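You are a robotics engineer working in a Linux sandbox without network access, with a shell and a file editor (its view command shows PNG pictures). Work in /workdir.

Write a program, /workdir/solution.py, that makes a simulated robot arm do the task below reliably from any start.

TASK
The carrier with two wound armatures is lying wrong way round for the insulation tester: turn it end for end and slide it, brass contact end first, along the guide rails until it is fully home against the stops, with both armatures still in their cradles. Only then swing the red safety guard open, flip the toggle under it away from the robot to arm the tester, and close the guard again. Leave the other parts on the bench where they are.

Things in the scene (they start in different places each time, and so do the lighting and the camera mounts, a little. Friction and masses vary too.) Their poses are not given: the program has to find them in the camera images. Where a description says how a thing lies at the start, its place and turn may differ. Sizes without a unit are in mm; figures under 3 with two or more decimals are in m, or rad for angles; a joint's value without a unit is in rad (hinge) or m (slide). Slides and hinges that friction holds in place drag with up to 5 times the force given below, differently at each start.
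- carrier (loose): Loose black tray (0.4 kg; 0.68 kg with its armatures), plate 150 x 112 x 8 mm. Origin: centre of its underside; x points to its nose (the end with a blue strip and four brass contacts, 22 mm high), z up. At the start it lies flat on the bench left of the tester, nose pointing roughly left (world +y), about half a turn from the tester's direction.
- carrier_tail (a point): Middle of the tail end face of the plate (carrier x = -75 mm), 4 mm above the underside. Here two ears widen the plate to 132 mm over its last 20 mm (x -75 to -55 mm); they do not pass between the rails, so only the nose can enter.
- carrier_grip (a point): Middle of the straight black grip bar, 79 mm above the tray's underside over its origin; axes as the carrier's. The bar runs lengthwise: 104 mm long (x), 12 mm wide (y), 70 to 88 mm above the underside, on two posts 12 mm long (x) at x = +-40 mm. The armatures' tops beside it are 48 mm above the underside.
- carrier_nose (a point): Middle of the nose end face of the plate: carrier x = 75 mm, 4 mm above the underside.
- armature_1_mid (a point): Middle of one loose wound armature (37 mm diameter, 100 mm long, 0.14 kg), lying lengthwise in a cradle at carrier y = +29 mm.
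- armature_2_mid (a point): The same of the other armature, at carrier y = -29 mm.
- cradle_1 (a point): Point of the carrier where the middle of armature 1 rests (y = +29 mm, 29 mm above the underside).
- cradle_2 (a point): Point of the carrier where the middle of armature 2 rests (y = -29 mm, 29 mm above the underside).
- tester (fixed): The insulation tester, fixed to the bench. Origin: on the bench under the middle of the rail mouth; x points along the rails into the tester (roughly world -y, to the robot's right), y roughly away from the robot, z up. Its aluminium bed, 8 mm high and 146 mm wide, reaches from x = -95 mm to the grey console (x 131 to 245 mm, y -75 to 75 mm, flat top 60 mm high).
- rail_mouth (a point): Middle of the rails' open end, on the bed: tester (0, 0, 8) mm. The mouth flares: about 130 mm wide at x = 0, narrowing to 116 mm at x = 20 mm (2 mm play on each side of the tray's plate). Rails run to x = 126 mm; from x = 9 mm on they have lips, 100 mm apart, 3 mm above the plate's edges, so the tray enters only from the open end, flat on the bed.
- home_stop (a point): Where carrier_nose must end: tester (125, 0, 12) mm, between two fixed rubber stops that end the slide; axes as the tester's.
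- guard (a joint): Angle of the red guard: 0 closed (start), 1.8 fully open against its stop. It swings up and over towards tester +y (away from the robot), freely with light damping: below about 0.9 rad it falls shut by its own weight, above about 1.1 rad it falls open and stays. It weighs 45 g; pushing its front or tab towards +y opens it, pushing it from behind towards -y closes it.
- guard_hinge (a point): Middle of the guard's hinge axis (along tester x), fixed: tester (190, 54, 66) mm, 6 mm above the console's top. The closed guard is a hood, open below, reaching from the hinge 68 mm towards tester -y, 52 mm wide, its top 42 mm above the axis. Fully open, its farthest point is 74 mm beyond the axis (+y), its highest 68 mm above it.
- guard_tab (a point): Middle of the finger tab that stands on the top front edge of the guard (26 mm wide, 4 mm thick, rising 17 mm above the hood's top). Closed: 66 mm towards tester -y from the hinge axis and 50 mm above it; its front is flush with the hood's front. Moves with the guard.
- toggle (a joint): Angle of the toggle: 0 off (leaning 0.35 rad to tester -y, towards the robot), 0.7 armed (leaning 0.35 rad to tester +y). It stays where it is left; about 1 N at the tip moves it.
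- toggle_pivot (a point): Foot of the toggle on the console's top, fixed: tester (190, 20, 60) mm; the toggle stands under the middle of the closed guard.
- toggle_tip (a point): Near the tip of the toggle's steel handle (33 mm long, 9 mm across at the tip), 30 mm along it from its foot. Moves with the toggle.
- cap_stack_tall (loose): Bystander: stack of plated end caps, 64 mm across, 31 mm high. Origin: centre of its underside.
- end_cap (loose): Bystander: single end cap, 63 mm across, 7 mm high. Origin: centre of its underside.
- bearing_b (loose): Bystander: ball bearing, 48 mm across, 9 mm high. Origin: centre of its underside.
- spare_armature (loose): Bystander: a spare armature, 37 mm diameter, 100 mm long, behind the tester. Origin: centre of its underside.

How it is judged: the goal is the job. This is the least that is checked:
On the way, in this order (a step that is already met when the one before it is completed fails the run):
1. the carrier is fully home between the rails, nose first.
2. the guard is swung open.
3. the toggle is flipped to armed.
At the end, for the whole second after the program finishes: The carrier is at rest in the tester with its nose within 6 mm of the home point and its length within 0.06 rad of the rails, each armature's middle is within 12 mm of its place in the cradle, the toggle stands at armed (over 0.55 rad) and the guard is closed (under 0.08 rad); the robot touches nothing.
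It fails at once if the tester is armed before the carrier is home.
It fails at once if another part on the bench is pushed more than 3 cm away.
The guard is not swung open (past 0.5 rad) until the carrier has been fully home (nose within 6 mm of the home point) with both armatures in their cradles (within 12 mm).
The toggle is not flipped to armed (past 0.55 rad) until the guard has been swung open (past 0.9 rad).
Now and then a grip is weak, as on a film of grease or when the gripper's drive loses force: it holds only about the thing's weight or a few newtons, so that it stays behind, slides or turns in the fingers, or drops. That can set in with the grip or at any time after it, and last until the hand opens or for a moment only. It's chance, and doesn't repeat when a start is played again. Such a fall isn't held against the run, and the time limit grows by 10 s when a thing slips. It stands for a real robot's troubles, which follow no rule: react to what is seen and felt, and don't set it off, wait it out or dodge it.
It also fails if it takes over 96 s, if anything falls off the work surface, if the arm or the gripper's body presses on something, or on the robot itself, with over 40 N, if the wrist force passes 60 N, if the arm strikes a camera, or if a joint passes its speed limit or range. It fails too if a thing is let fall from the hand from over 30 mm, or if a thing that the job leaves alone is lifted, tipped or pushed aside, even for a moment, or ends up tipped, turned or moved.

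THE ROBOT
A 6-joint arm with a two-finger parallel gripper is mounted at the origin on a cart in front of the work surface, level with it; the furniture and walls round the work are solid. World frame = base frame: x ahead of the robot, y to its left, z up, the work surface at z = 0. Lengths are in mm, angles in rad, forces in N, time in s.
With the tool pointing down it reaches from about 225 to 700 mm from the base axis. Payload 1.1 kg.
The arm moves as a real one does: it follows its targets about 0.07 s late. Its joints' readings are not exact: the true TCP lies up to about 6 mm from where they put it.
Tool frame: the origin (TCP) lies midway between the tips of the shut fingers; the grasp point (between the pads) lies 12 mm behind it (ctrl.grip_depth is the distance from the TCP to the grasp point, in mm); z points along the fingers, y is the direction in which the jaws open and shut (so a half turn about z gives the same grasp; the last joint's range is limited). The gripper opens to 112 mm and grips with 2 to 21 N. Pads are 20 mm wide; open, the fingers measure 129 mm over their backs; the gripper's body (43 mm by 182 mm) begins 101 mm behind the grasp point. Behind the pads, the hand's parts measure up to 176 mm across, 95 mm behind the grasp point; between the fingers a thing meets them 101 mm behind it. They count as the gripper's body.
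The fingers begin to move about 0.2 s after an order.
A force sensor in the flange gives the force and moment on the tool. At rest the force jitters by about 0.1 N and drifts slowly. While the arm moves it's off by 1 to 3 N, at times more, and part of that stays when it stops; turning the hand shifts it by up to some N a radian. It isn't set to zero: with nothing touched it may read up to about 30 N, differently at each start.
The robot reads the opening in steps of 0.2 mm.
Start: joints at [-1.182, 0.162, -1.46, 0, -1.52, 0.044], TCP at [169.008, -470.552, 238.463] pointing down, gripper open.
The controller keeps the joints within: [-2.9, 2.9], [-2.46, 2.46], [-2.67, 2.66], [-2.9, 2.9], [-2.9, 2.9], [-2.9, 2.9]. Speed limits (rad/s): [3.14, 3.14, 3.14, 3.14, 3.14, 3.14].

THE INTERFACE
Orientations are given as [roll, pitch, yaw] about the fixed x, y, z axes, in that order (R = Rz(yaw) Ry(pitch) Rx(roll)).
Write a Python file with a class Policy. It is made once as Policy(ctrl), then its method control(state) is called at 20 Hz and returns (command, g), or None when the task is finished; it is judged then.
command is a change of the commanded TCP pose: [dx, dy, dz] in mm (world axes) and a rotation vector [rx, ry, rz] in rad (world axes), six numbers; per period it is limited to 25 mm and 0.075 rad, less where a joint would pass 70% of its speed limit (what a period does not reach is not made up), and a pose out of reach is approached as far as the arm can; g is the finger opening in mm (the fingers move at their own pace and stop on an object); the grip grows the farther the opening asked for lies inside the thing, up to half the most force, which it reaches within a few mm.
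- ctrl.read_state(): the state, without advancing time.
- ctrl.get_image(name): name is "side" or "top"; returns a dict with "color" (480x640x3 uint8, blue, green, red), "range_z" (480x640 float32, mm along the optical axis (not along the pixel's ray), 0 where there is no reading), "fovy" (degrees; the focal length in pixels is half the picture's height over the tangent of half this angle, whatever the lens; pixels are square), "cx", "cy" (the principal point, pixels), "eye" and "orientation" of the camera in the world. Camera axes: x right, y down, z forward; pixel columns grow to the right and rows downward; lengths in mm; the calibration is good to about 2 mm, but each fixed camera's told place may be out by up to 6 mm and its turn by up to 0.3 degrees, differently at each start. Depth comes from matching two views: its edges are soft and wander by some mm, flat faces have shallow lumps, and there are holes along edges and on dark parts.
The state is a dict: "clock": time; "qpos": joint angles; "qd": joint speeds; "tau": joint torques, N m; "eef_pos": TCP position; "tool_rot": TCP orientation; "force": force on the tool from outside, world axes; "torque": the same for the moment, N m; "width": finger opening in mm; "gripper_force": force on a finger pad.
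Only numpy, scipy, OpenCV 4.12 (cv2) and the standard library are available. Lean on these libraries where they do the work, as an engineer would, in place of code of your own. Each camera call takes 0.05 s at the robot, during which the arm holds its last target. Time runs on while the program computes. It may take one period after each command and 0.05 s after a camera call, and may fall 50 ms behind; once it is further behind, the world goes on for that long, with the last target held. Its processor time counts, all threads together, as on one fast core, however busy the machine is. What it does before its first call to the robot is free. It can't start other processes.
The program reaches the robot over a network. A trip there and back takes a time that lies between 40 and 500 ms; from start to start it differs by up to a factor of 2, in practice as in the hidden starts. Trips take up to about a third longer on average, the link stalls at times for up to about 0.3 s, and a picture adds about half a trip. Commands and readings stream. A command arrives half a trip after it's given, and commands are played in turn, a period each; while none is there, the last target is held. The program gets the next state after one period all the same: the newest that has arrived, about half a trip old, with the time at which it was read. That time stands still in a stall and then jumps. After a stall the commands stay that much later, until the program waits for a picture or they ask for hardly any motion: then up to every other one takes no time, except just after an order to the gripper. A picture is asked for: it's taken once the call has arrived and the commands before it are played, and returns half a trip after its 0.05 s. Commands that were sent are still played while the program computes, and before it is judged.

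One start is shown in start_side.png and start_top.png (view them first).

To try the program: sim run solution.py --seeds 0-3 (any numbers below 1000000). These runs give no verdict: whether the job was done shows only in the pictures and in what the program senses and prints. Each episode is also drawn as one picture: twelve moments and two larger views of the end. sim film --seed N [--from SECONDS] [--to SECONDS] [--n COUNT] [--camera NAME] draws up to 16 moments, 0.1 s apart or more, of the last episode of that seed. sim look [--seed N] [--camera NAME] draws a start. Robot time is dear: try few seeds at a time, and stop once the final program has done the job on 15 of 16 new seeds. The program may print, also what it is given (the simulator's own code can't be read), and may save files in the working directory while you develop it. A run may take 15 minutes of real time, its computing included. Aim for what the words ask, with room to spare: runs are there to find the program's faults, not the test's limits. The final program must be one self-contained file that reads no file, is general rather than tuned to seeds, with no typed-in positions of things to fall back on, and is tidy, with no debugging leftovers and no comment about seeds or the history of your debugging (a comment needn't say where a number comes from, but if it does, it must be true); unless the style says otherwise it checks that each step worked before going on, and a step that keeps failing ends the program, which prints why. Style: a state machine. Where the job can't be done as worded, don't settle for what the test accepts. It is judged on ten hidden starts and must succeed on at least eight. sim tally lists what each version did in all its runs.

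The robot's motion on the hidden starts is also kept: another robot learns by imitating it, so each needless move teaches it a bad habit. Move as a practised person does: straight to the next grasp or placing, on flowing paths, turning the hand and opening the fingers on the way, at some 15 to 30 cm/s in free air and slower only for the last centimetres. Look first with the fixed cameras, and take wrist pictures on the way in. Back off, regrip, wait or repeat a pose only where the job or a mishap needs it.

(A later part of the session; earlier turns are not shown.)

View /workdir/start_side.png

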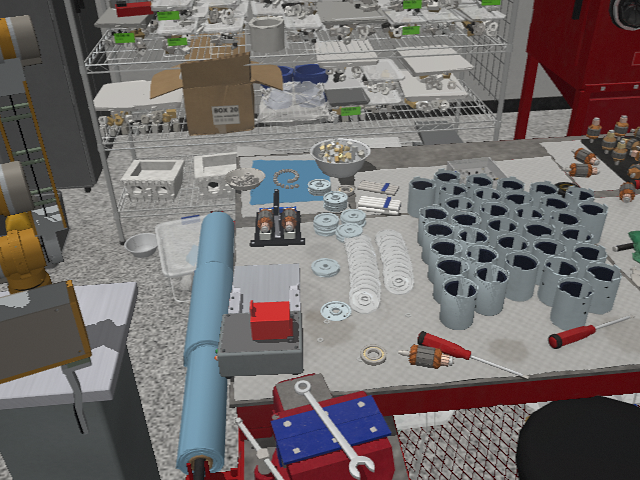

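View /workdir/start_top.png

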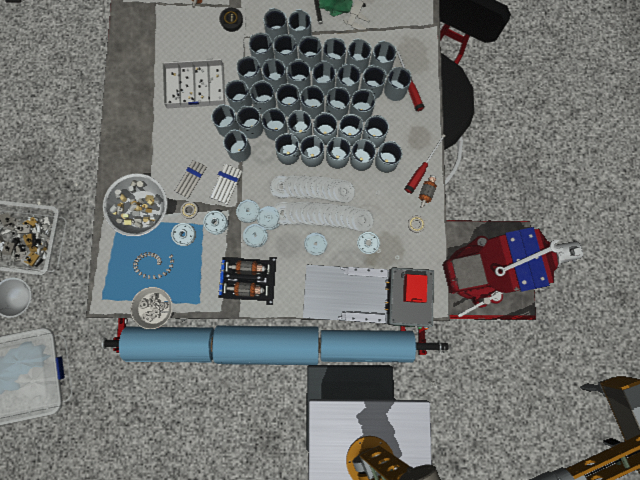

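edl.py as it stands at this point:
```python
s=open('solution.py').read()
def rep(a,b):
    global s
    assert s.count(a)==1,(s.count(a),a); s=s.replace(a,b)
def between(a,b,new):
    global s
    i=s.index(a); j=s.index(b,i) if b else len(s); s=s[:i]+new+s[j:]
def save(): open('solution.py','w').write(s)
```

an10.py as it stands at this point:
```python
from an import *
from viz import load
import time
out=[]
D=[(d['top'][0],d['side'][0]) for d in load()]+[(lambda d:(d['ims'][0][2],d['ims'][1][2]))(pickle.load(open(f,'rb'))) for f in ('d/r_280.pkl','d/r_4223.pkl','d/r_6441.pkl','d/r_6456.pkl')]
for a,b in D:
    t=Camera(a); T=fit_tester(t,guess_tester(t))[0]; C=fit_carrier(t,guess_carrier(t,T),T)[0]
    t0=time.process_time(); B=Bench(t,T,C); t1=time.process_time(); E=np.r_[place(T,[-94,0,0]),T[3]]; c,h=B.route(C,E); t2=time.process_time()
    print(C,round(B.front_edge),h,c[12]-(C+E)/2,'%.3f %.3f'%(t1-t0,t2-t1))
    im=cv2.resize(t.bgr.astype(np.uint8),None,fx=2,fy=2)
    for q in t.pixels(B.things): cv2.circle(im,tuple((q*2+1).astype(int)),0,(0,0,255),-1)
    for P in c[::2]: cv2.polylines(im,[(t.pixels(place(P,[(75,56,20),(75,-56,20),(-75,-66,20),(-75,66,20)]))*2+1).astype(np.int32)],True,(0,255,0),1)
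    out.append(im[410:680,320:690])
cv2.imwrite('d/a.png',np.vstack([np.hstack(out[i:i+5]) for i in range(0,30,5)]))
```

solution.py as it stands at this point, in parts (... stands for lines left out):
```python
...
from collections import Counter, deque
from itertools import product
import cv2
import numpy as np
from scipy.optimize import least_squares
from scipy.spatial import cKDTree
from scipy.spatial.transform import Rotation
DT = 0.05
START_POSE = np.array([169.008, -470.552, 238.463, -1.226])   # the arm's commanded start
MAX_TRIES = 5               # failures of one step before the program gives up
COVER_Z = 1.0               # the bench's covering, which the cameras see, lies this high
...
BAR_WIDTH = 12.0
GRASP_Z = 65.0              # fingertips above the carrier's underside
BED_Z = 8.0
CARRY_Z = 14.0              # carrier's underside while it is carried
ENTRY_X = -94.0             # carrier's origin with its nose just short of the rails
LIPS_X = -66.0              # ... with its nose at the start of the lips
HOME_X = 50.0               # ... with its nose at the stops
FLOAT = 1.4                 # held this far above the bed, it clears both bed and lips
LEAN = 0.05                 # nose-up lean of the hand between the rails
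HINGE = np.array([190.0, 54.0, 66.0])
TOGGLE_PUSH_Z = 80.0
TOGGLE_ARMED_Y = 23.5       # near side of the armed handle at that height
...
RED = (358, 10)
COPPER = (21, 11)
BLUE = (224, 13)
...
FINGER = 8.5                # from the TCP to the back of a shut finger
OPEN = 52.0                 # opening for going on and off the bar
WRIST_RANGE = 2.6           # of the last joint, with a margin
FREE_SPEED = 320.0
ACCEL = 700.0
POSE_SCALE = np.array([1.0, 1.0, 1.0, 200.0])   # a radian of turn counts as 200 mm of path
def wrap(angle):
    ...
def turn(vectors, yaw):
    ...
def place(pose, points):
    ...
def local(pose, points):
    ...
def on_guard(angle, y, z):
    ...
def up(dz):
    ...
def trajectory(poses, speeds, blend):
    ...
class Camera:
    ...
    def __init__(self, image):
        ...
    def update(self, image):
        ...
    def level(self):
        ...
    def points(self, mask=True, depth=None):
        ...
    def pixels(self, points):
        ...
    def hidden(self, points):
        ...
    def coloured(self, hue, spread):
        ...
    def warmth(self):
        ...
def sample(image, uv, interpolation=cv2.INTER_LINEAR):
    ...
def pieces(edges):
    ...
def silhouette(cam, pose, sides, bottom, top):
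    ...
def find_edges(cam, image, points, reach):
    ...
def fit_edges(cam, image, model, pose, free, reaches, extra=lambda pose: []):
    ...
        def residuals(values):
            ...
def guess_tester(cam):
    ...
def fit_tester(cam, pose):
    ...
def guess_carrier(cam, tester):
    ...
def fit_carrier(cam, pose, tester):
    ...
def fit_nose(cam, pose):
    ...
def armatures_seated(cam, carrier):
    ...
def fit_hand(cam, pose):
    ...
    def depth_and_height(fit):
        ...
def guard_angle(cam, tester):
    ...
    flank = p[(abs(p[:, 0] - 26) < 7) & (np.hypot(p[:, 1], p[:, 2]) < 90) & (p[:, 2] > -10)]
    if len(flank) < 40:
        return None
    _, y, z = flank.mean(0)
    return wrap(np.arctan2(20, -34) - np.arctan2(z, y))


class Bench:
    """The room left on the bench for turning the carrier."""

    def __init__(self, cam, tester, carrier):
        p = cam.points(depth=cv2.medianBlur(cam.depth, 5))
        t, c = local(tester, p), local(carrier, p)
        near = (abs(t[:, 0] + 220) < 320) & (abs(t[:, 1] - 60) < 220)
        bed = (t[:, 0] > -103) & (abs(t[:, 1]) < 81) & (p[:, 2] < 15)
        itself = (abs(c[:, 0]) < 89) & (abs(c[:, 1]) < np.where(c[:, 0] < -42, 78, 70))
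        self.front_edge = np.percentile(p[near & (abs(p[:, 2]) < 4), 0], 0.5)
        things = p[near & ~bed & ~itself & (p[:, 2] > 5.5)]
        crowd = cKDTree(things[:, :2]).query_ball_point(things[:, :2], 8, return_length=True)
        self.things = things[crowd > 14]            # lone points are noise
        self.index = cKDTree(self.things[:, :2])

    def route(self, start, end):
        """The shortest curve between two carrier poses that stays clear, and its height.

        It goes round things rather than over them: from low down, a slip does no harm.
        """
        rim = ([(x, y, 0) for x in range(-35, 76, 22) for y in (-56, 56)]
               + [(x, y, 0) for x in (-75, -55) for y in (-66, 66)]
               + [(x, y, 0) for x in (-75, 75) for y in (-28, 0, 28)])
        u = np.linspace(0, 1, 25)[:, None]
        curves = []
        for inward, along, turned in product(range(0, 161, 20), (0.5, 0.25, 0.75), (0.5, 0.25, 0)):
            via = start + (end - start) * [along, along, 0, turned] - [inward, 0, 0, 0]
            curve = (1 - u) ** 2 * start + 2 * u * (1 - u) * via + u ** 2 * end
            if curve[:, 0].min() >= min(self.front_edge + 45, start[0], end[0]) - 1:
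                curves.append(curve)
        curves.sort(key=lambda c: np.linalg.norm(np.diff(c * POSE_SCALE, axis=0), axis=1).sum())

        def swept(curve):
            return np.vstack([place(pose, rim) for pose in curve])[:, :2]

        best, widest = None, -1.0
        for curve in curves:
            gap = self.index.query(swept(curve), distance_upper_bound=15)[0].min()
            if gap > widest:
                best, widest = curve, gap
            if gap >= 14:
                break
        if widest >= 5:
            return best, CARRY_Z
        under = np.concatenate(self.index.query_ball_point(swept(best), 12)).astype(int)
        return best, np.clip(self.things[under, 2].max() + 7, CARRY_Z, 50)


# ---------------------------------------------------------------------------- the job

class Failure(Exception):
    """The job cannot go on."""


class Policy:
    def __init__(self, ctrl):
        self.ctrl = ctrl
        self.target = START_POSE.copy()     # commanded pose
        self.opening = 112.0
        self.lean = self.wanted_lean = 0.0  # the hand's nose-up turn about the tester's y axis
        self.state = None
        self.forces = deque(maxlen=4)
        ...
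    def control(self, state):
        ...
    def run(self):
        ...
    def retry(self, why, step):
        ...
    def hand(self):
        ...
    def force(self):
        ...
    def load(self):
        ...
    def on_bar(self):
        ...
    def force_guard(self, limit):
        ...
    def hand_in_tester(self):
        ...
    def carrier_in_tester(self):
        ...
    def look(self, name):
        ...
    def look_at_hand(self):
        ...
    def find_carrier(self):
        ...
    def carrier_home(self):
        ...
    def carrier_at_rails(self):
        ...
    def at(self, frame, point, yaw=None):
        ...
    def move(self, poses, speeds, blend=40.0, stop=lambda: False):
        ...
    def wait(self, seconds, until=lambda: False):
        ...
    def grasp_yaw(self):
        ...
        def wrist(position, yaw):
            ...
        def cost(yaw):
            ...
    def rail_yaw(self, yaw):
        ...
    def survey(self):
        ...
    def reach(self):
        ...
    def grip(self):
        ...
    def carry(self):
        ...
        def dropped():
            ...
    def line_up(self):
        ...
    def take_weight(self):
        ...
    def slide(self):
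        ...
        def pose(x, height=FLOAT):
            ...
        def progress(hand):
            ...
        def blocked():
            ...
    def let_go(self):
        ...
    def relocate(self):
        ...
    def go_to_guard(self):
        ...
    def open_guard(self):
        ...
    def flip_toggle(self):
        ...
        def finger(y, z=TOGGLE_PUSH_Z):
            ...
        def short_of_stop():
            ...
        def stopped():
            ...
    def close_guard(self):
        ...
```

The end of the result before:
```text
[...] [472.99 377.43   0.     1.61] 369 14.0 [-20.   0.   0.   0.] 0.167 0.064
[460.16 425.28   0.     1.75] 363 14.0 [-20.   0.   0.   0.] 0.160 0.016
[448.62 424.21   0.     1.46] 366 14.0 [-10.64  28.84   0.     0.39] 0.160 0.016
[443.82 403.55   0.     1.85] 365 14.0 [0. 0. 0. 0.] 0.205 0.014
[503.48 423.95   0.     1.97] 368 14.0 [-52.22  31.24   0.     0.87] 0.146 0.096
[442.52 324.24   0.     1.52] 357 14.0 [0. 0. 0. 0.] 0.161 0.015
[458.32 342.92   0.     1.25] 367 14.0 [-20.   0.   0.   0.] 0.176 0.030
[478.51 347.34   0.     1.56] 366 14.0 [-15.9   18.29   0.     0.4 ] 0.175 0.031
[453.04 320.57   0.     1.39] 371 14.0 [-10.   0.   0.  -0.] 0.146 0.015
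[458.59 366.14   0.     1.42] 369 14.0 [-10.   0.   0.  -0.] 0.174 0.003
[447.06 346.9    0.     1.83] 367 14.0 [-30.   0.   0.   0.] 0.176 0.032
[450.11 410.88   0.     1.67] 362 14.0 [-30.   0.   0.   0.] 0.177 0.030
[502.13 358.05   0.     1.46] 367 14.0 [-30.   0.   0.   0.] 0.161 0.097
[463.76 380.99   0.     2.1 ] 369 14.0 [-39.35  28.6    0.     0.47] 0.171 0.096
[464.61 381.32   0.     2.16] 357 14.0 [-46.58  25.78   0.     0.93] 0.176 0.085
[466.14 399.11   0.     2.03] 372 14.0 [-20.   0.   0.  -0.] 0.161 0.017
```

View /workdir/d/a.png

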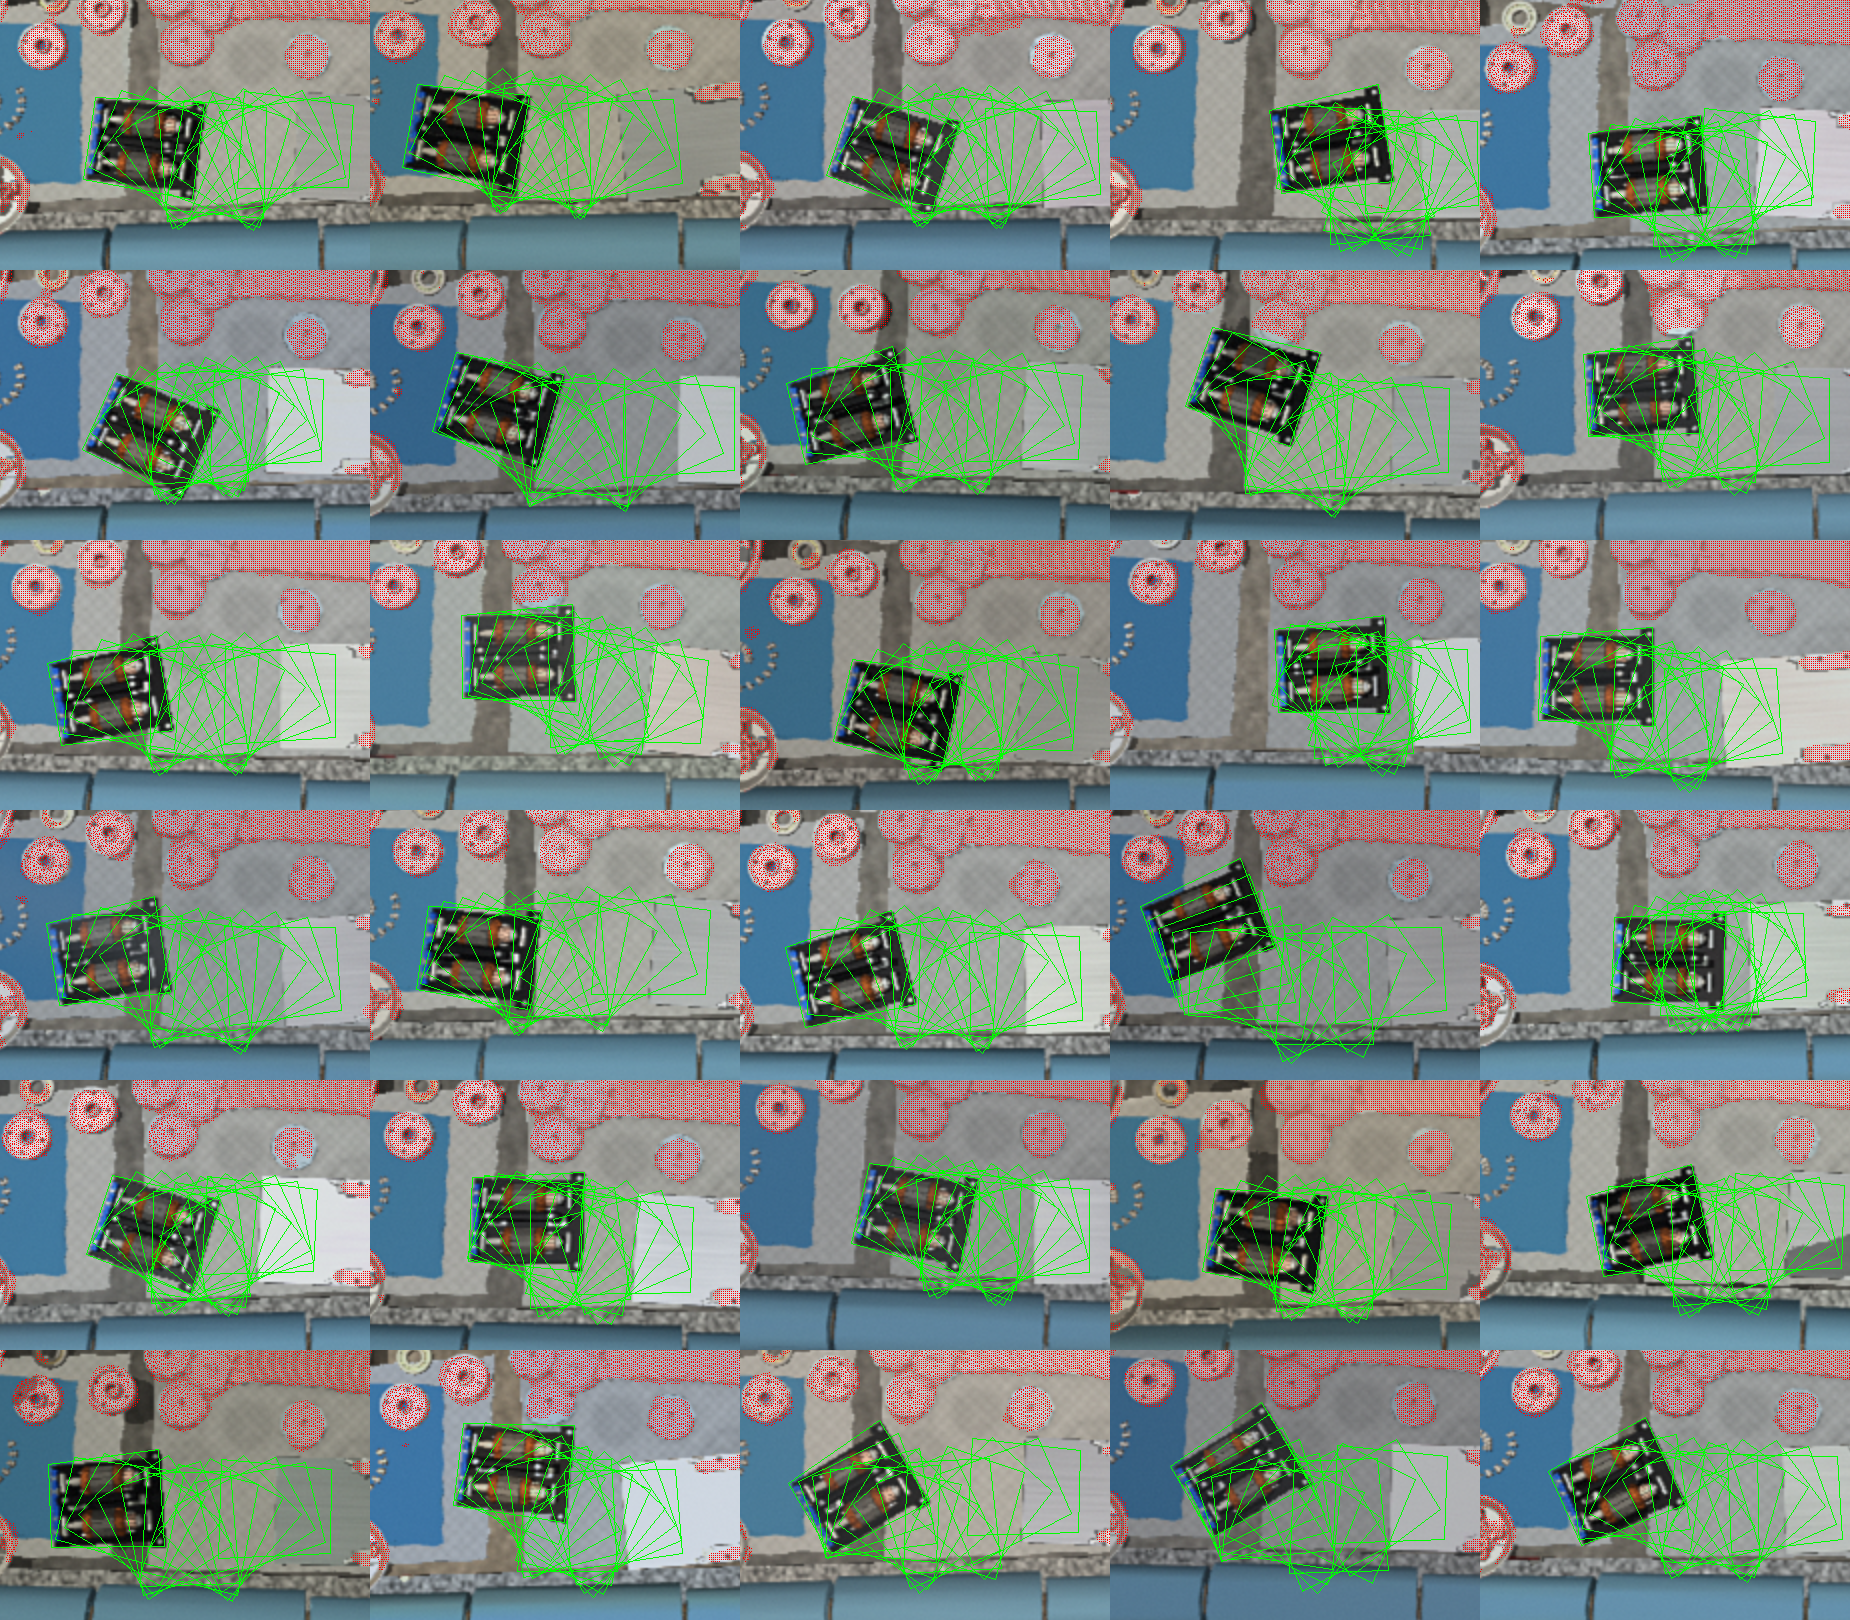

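```bash
cd /workdir; python3 - <<'E'
from edl import *
between('class Bench:','# ---------------------------------------------------------------------------- the job','''class Bench:
    """The room left on the bench for turning the carrier."""

    RIM = ([(x, y, 0) for x in range(-35, 76, 22) for y in (-56, 56)]
           + [(x, y, 0) for x in (-75, -55) for y in (-66, 66)]
           + [(x, y, 0) for x in (-75, 75) for y in (-28, 0, 28)])

    def __init__(self, cam, tester, carrier):
        p = cam.points(depth=cv2.medianBlur(cam.depth, 5))
        p = p[np.all(abs(local(tester, p)[:, :2] - [-220, 60]) < [320, 220], axis=1)]
        self.front_edge = np.percentile(p[abs(p[:, 2]) < 4, 0], 0.5)

        t, c = local(tester, p), local(carrier, p)
        bed = (t[:, 0] > -103) & (abs(t[:, 1]) < 81) & (p[:, 2] < 15)
        outside = np.maximum(abs(c[:, 0]) - 75, abs(c[:, 1]) - np.where(c[:, 0] < -50, 66, 56))
        # The carrier's own depth smears past its outline, but only low down.
        tall_enough = p[:, 2] > np.where(outside < 14, 17, 5.5)
        things = p[tall_enough & (outside > 3) & ~bed]
        crowd = cKDTree(things[:, :2]).query_ball_point(things[:, :2], 8, return_length=True)
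        self.things = things[crowd > 12]            # lone points are noise
        self.index = cKDTree(self.things[:, :2])

    def route(self, start, end):
        """The shortest curve between two carrier poses that stays clear, and its height.

        It goes round things rather than over them: from low down, a slip does least harm.
        """
        u = np.linspace(0, 1, 25)[:, None]
        curves = []
        for in1, in2, along, turn1, turn2 in product((0, 30, 60, 90, 120), (0, 25, 50), (1 / 3, 0),
                                                     (1 / 3, 0), (2 / 3, 1 / 3)):
            via1 = start + (end - start) * [along, along, 0, turn1] - [in1, 0, 0, 0]
            via2 = start + (end - start) * [2 / 3, 2 / 3, 0, turn2] - [in2, 0, 0, 0]
            curve = ((1 - u) ** 3 * start + 3 * u * (1 - u) ** 2 * via1
                     + 3 * u ** 2 * (1 - u) * via2 + u ** 3 * end)
            if curve[:, 0].min() >= min(self.front_edge + 45, start[0], end[0]) - 1:
                curves.append(curve)
        curves.sort(key=lambda c: np.linalg.norm(np.diff(c * POSE_SCALE, axis=0), axis=1).sum())

        best, least_lack = None, np.inf
        for curve in curves:
            swept = np.array([place(pose, self.RIM)[:, :2] for pose in curve])
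            gap = np.minimum(self.index.query(swept, distance_upper_bound=15)[0].min(1), 15)
            # From a start close to something, the gap has to open up.
            lack = np.max(np.minimum(gap[0] + 80 * u[:, 0], 14) - gap)
            if lack < least_lack:
                best, least_lack, best_swept = curve, lack, swept
            if lack <= 0:
                break
        if least_lack < 8:
            return best, CARRY_Z
        under = np.concatenate(self.index.query_ball_point(best_swept.reshape(-1, 2), 15))
        return best, np.clip(self.things[under.astype(int), 2].max() + 7, CARRY_Z, 50)


''')
rep("            if lack < least_lack:\n","            if lack < least_lack:\n")
rep("best, least_lack = None, np.inf","best, best_swept, least_lack = None, None, np.inf")
rep("best, least_lack, best_swept = curve, lack, swept","best, best_swept, least_lack = curve, swept, lack")
save()
E
sed -i "s/'%.3f %.3f'%(t1-t0,t2-t1))/'%.3f %.3f'%(t1-t0,t2-t1),np.round([B.index.query(place(P,B.RIM)[:,:2])[0].min() for P in c[:25:2]]))/" an10.py; python3 an10.py
```

View /workdir/d/a.png

```text
[452.65 368.87   0.     1.43] 370 14.0 [-8.83 25.78  0.    0.39] 0.188 0.017 [51. 54. 60. 54. 33. 24. 42. 43. 39. 46. 16. 29. 31.]
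[450.22 422.24   0.     1.39] 363 14.0 [0. 0. 0. 0.] 0.205 0.016 [29. 43. 33. 36. 21. 30. 39. 29. 26. 48. 47. 36. 25.]
[439.28 362.49   0.     1.26] 368 14.0 [-0.  0.  0.  0.] 0.193 0.016 [71. 58. 34. 28. 42. 49. 40. 43. 50. 30. 21. 37. 28.]
[469.58 274.14   0.     1.74] 367 15.701683362353378 [-22.5   0.    0.   -0. ] 0.159 0.145 [27.  7. 10. 13. 19. 21. 23. 21. 20. 16. 12. 19.  6.]
[446.42 326.8    0.     1.63] 363 14.0 [-19.7   18.24   0.     0.41] 0.193 0.033 [46. 51. 53. 47. 31. 29. 50. 52. 47. 50. 21. 21. 27.]
[438.61 359.78   0.     1.16] 367 14.0 [-0. -0.  0.  0.] 0.208 0.016 [70. 53. 29. 25. 36. 39. 28. 22. 44. 45. 23. 16. 29.]
[477.92 401.53   0.     1.28] 364 14.0 [-48.14  30.92   0.     0.36] 0.161 0.207 [27. 49. 58. 71. 53. 44. 63. 52. 11. 17. 26. 35. 22.]
[454.89 420.46   0.     1.86] 369 14.0 [-9.11 29.11  0.    0.43] 0.177 0.017 [29. 34. 39. 47. 33. 29. 23. 34. 33. 34. 38. 21. 21.]
[505.85 339.3    0.     1.29] 363 14.0 [-56.33  23.89   0.     0.  ] 0.187 0.167 [ 4. 23. 21. 24. 43. 60. 56. 53. 62. 35. 22. 33. 21.]
[487.92 366.58   0.     1.63] 366 14.0 [-22.5   0.    0.    0. ] 0.161 0.033 [ 4. 36. 35. 18. 23. 42. 44. 32. 46. 41. 18. 24. 27.]
[444.25 404.39   0.     1.79] 364 14.0 [-9.63 28.88  0.    0.42] 0.177 0.017 [29. 29. 37. 51. 58. 36. 22. 42. 32. 56. 28. 19. 29.]
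[495.72 334.78   0.     1.62] 363 38.15528811711829 [-56.84  22.23   0.     0.41] 0.177 0.208 [ 4. 19. 27. 42. 42. 44. 17. 17. 14.  5. 21. 22.  4.]
[434.13 371.53   0.     1.36] 358 14.0 [0. 0. 0. 0.] 0.189 0.016 [67. 64. 41. 24. 35. 41. 34. 29. 45. 47. 24. 29. 28.]
[468.02 260.53   0.     1.64] 362 14.0 [-14.67  13.69   0.     0.4 ] 0.160 0.047 [22. 20. 20. 17. 21. 46. 37. 21. 37. 31. 15. 32. 30.]
[472.99 377.43   0.     1.61] 369 14.0 [-11.25   0.     0.     0.  ] 0.163 0.031 [15. 42. 42. 25. 19. 35. 44. 35. 35. 59. 44. 31. 25.]
[460.16 425.28   0.     1.75] 363 14.0 [-11.25   0.     0.     0.  ] 0.177 0.017 [28. 37. 60. 51. 23. 24. 37. 29. 31. 51. 27. 19. 27.]
[448.62 424.21   0.     1.46] 366 14.0 [-10.02  28.84   0.     0.39] 0.192 0.029 [25. 27. 33. 47. 39. 33. 27. 40. 25. 47. 35. 15. 27.]
[443.82 403.55   0.     1.85] 365 14.0 [0. 0. 0. 0.] 0.210 0.016 [33. 44. 62. 46. 22. 29. 41. 34. 41. 41. 18. 27. 28.]
[503.48 423.95   0.     1.97] 368 14.0 [-37.22  31.24   0.     0.  ] 0.164 0.128 [23. 17. 39. 52. 60. 31. 41. 43. 30. 48. 35. 19. 28.]
[442.52 324.24   0.     1.52] 357 14.0 [-0.07 13.65  0.    0.39] 0.175 0.016 [58. 58. 54. 43. 26. 23. 41. 40. 30. 52. 38. 20. 27.]
[458.32 342.92   0.     1.25] 367 14.0 [-20.63   0.     0.     0.  ] 0.190 0.019 [42. 34. 18. 24. 41. 43. 33. 37. 57. 42. 19. 19. 26.]
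[478.51 347.34   0.     1.56] 366 14.0 [-22.5   0.    0.   -0. ] 0.179 0.048 [20. 42. 35. 22. 31. 47. 44. 33. 43. 46. 25. 18. 28.]
[453.04 320.57   0.     1.39] 371 14.0 [-7.15 20.48  0.    0.37] 0.160 0.017 [46. 45. 42. 30. 20. 37. 51. 39. 47. 38. 19. 35. 26.]
[458.59 366.14   0.     1.42] 369 14.0 [-7.82 21.37  0.    0.38] 0.178 0.029 [43. 47. 48. 47. 29. 17. 35. 39. 32. 62. 36. 23. 29.]
[447.06 346.9    0.     1.83] 367 14.0 [-19.22  23.73   0.     0.43] 0.161 0.030 [29. 34. 46. 55. 47. 28. 50. 58. 46. 48. 17. 25. 26.]
[450.11 410.88   0.     1.67] 362 14.0 [-18.14  28.59   0.     0.4 ] 0.174 0.019 [34. 36. 43. 58. 47. 41. 29. 50. 39. 57. 36. 17. 26.]
[502.13 358.05   0.     1.46] 367 14.0 [-25.37  18.28   0.     0.  ] 0.176 0.079 [ 4. 28. 34. 22. 16. 33. 40. 28. 32. 57. 39. 28. 26.]
[463.76 380.99   0.     2.1 ] 369 14.0 [-40.6  28.6   0.    0. ] 0.190 0.095 [16. 22. 54. 72. 51. 38. 59. 52. 53. 44. 17. 25. 24.]
[464.61 381.32   0.     2.16] 357 14.0 [-28.45  25.78   0.     0.47] 0.174 0.112 [13. 16. 23. 43. 70. 59. 36. 56. 50. 55. 35. 25. 24.]
[466.14 399.11   0.     2.03] 372 14.0 [-20.63   0.     0.     0.  ] 0.146 0.030 [16. 27. 56. 54. 33. 36. 55. 47. 48. 42. 15. 21. 31.]
```

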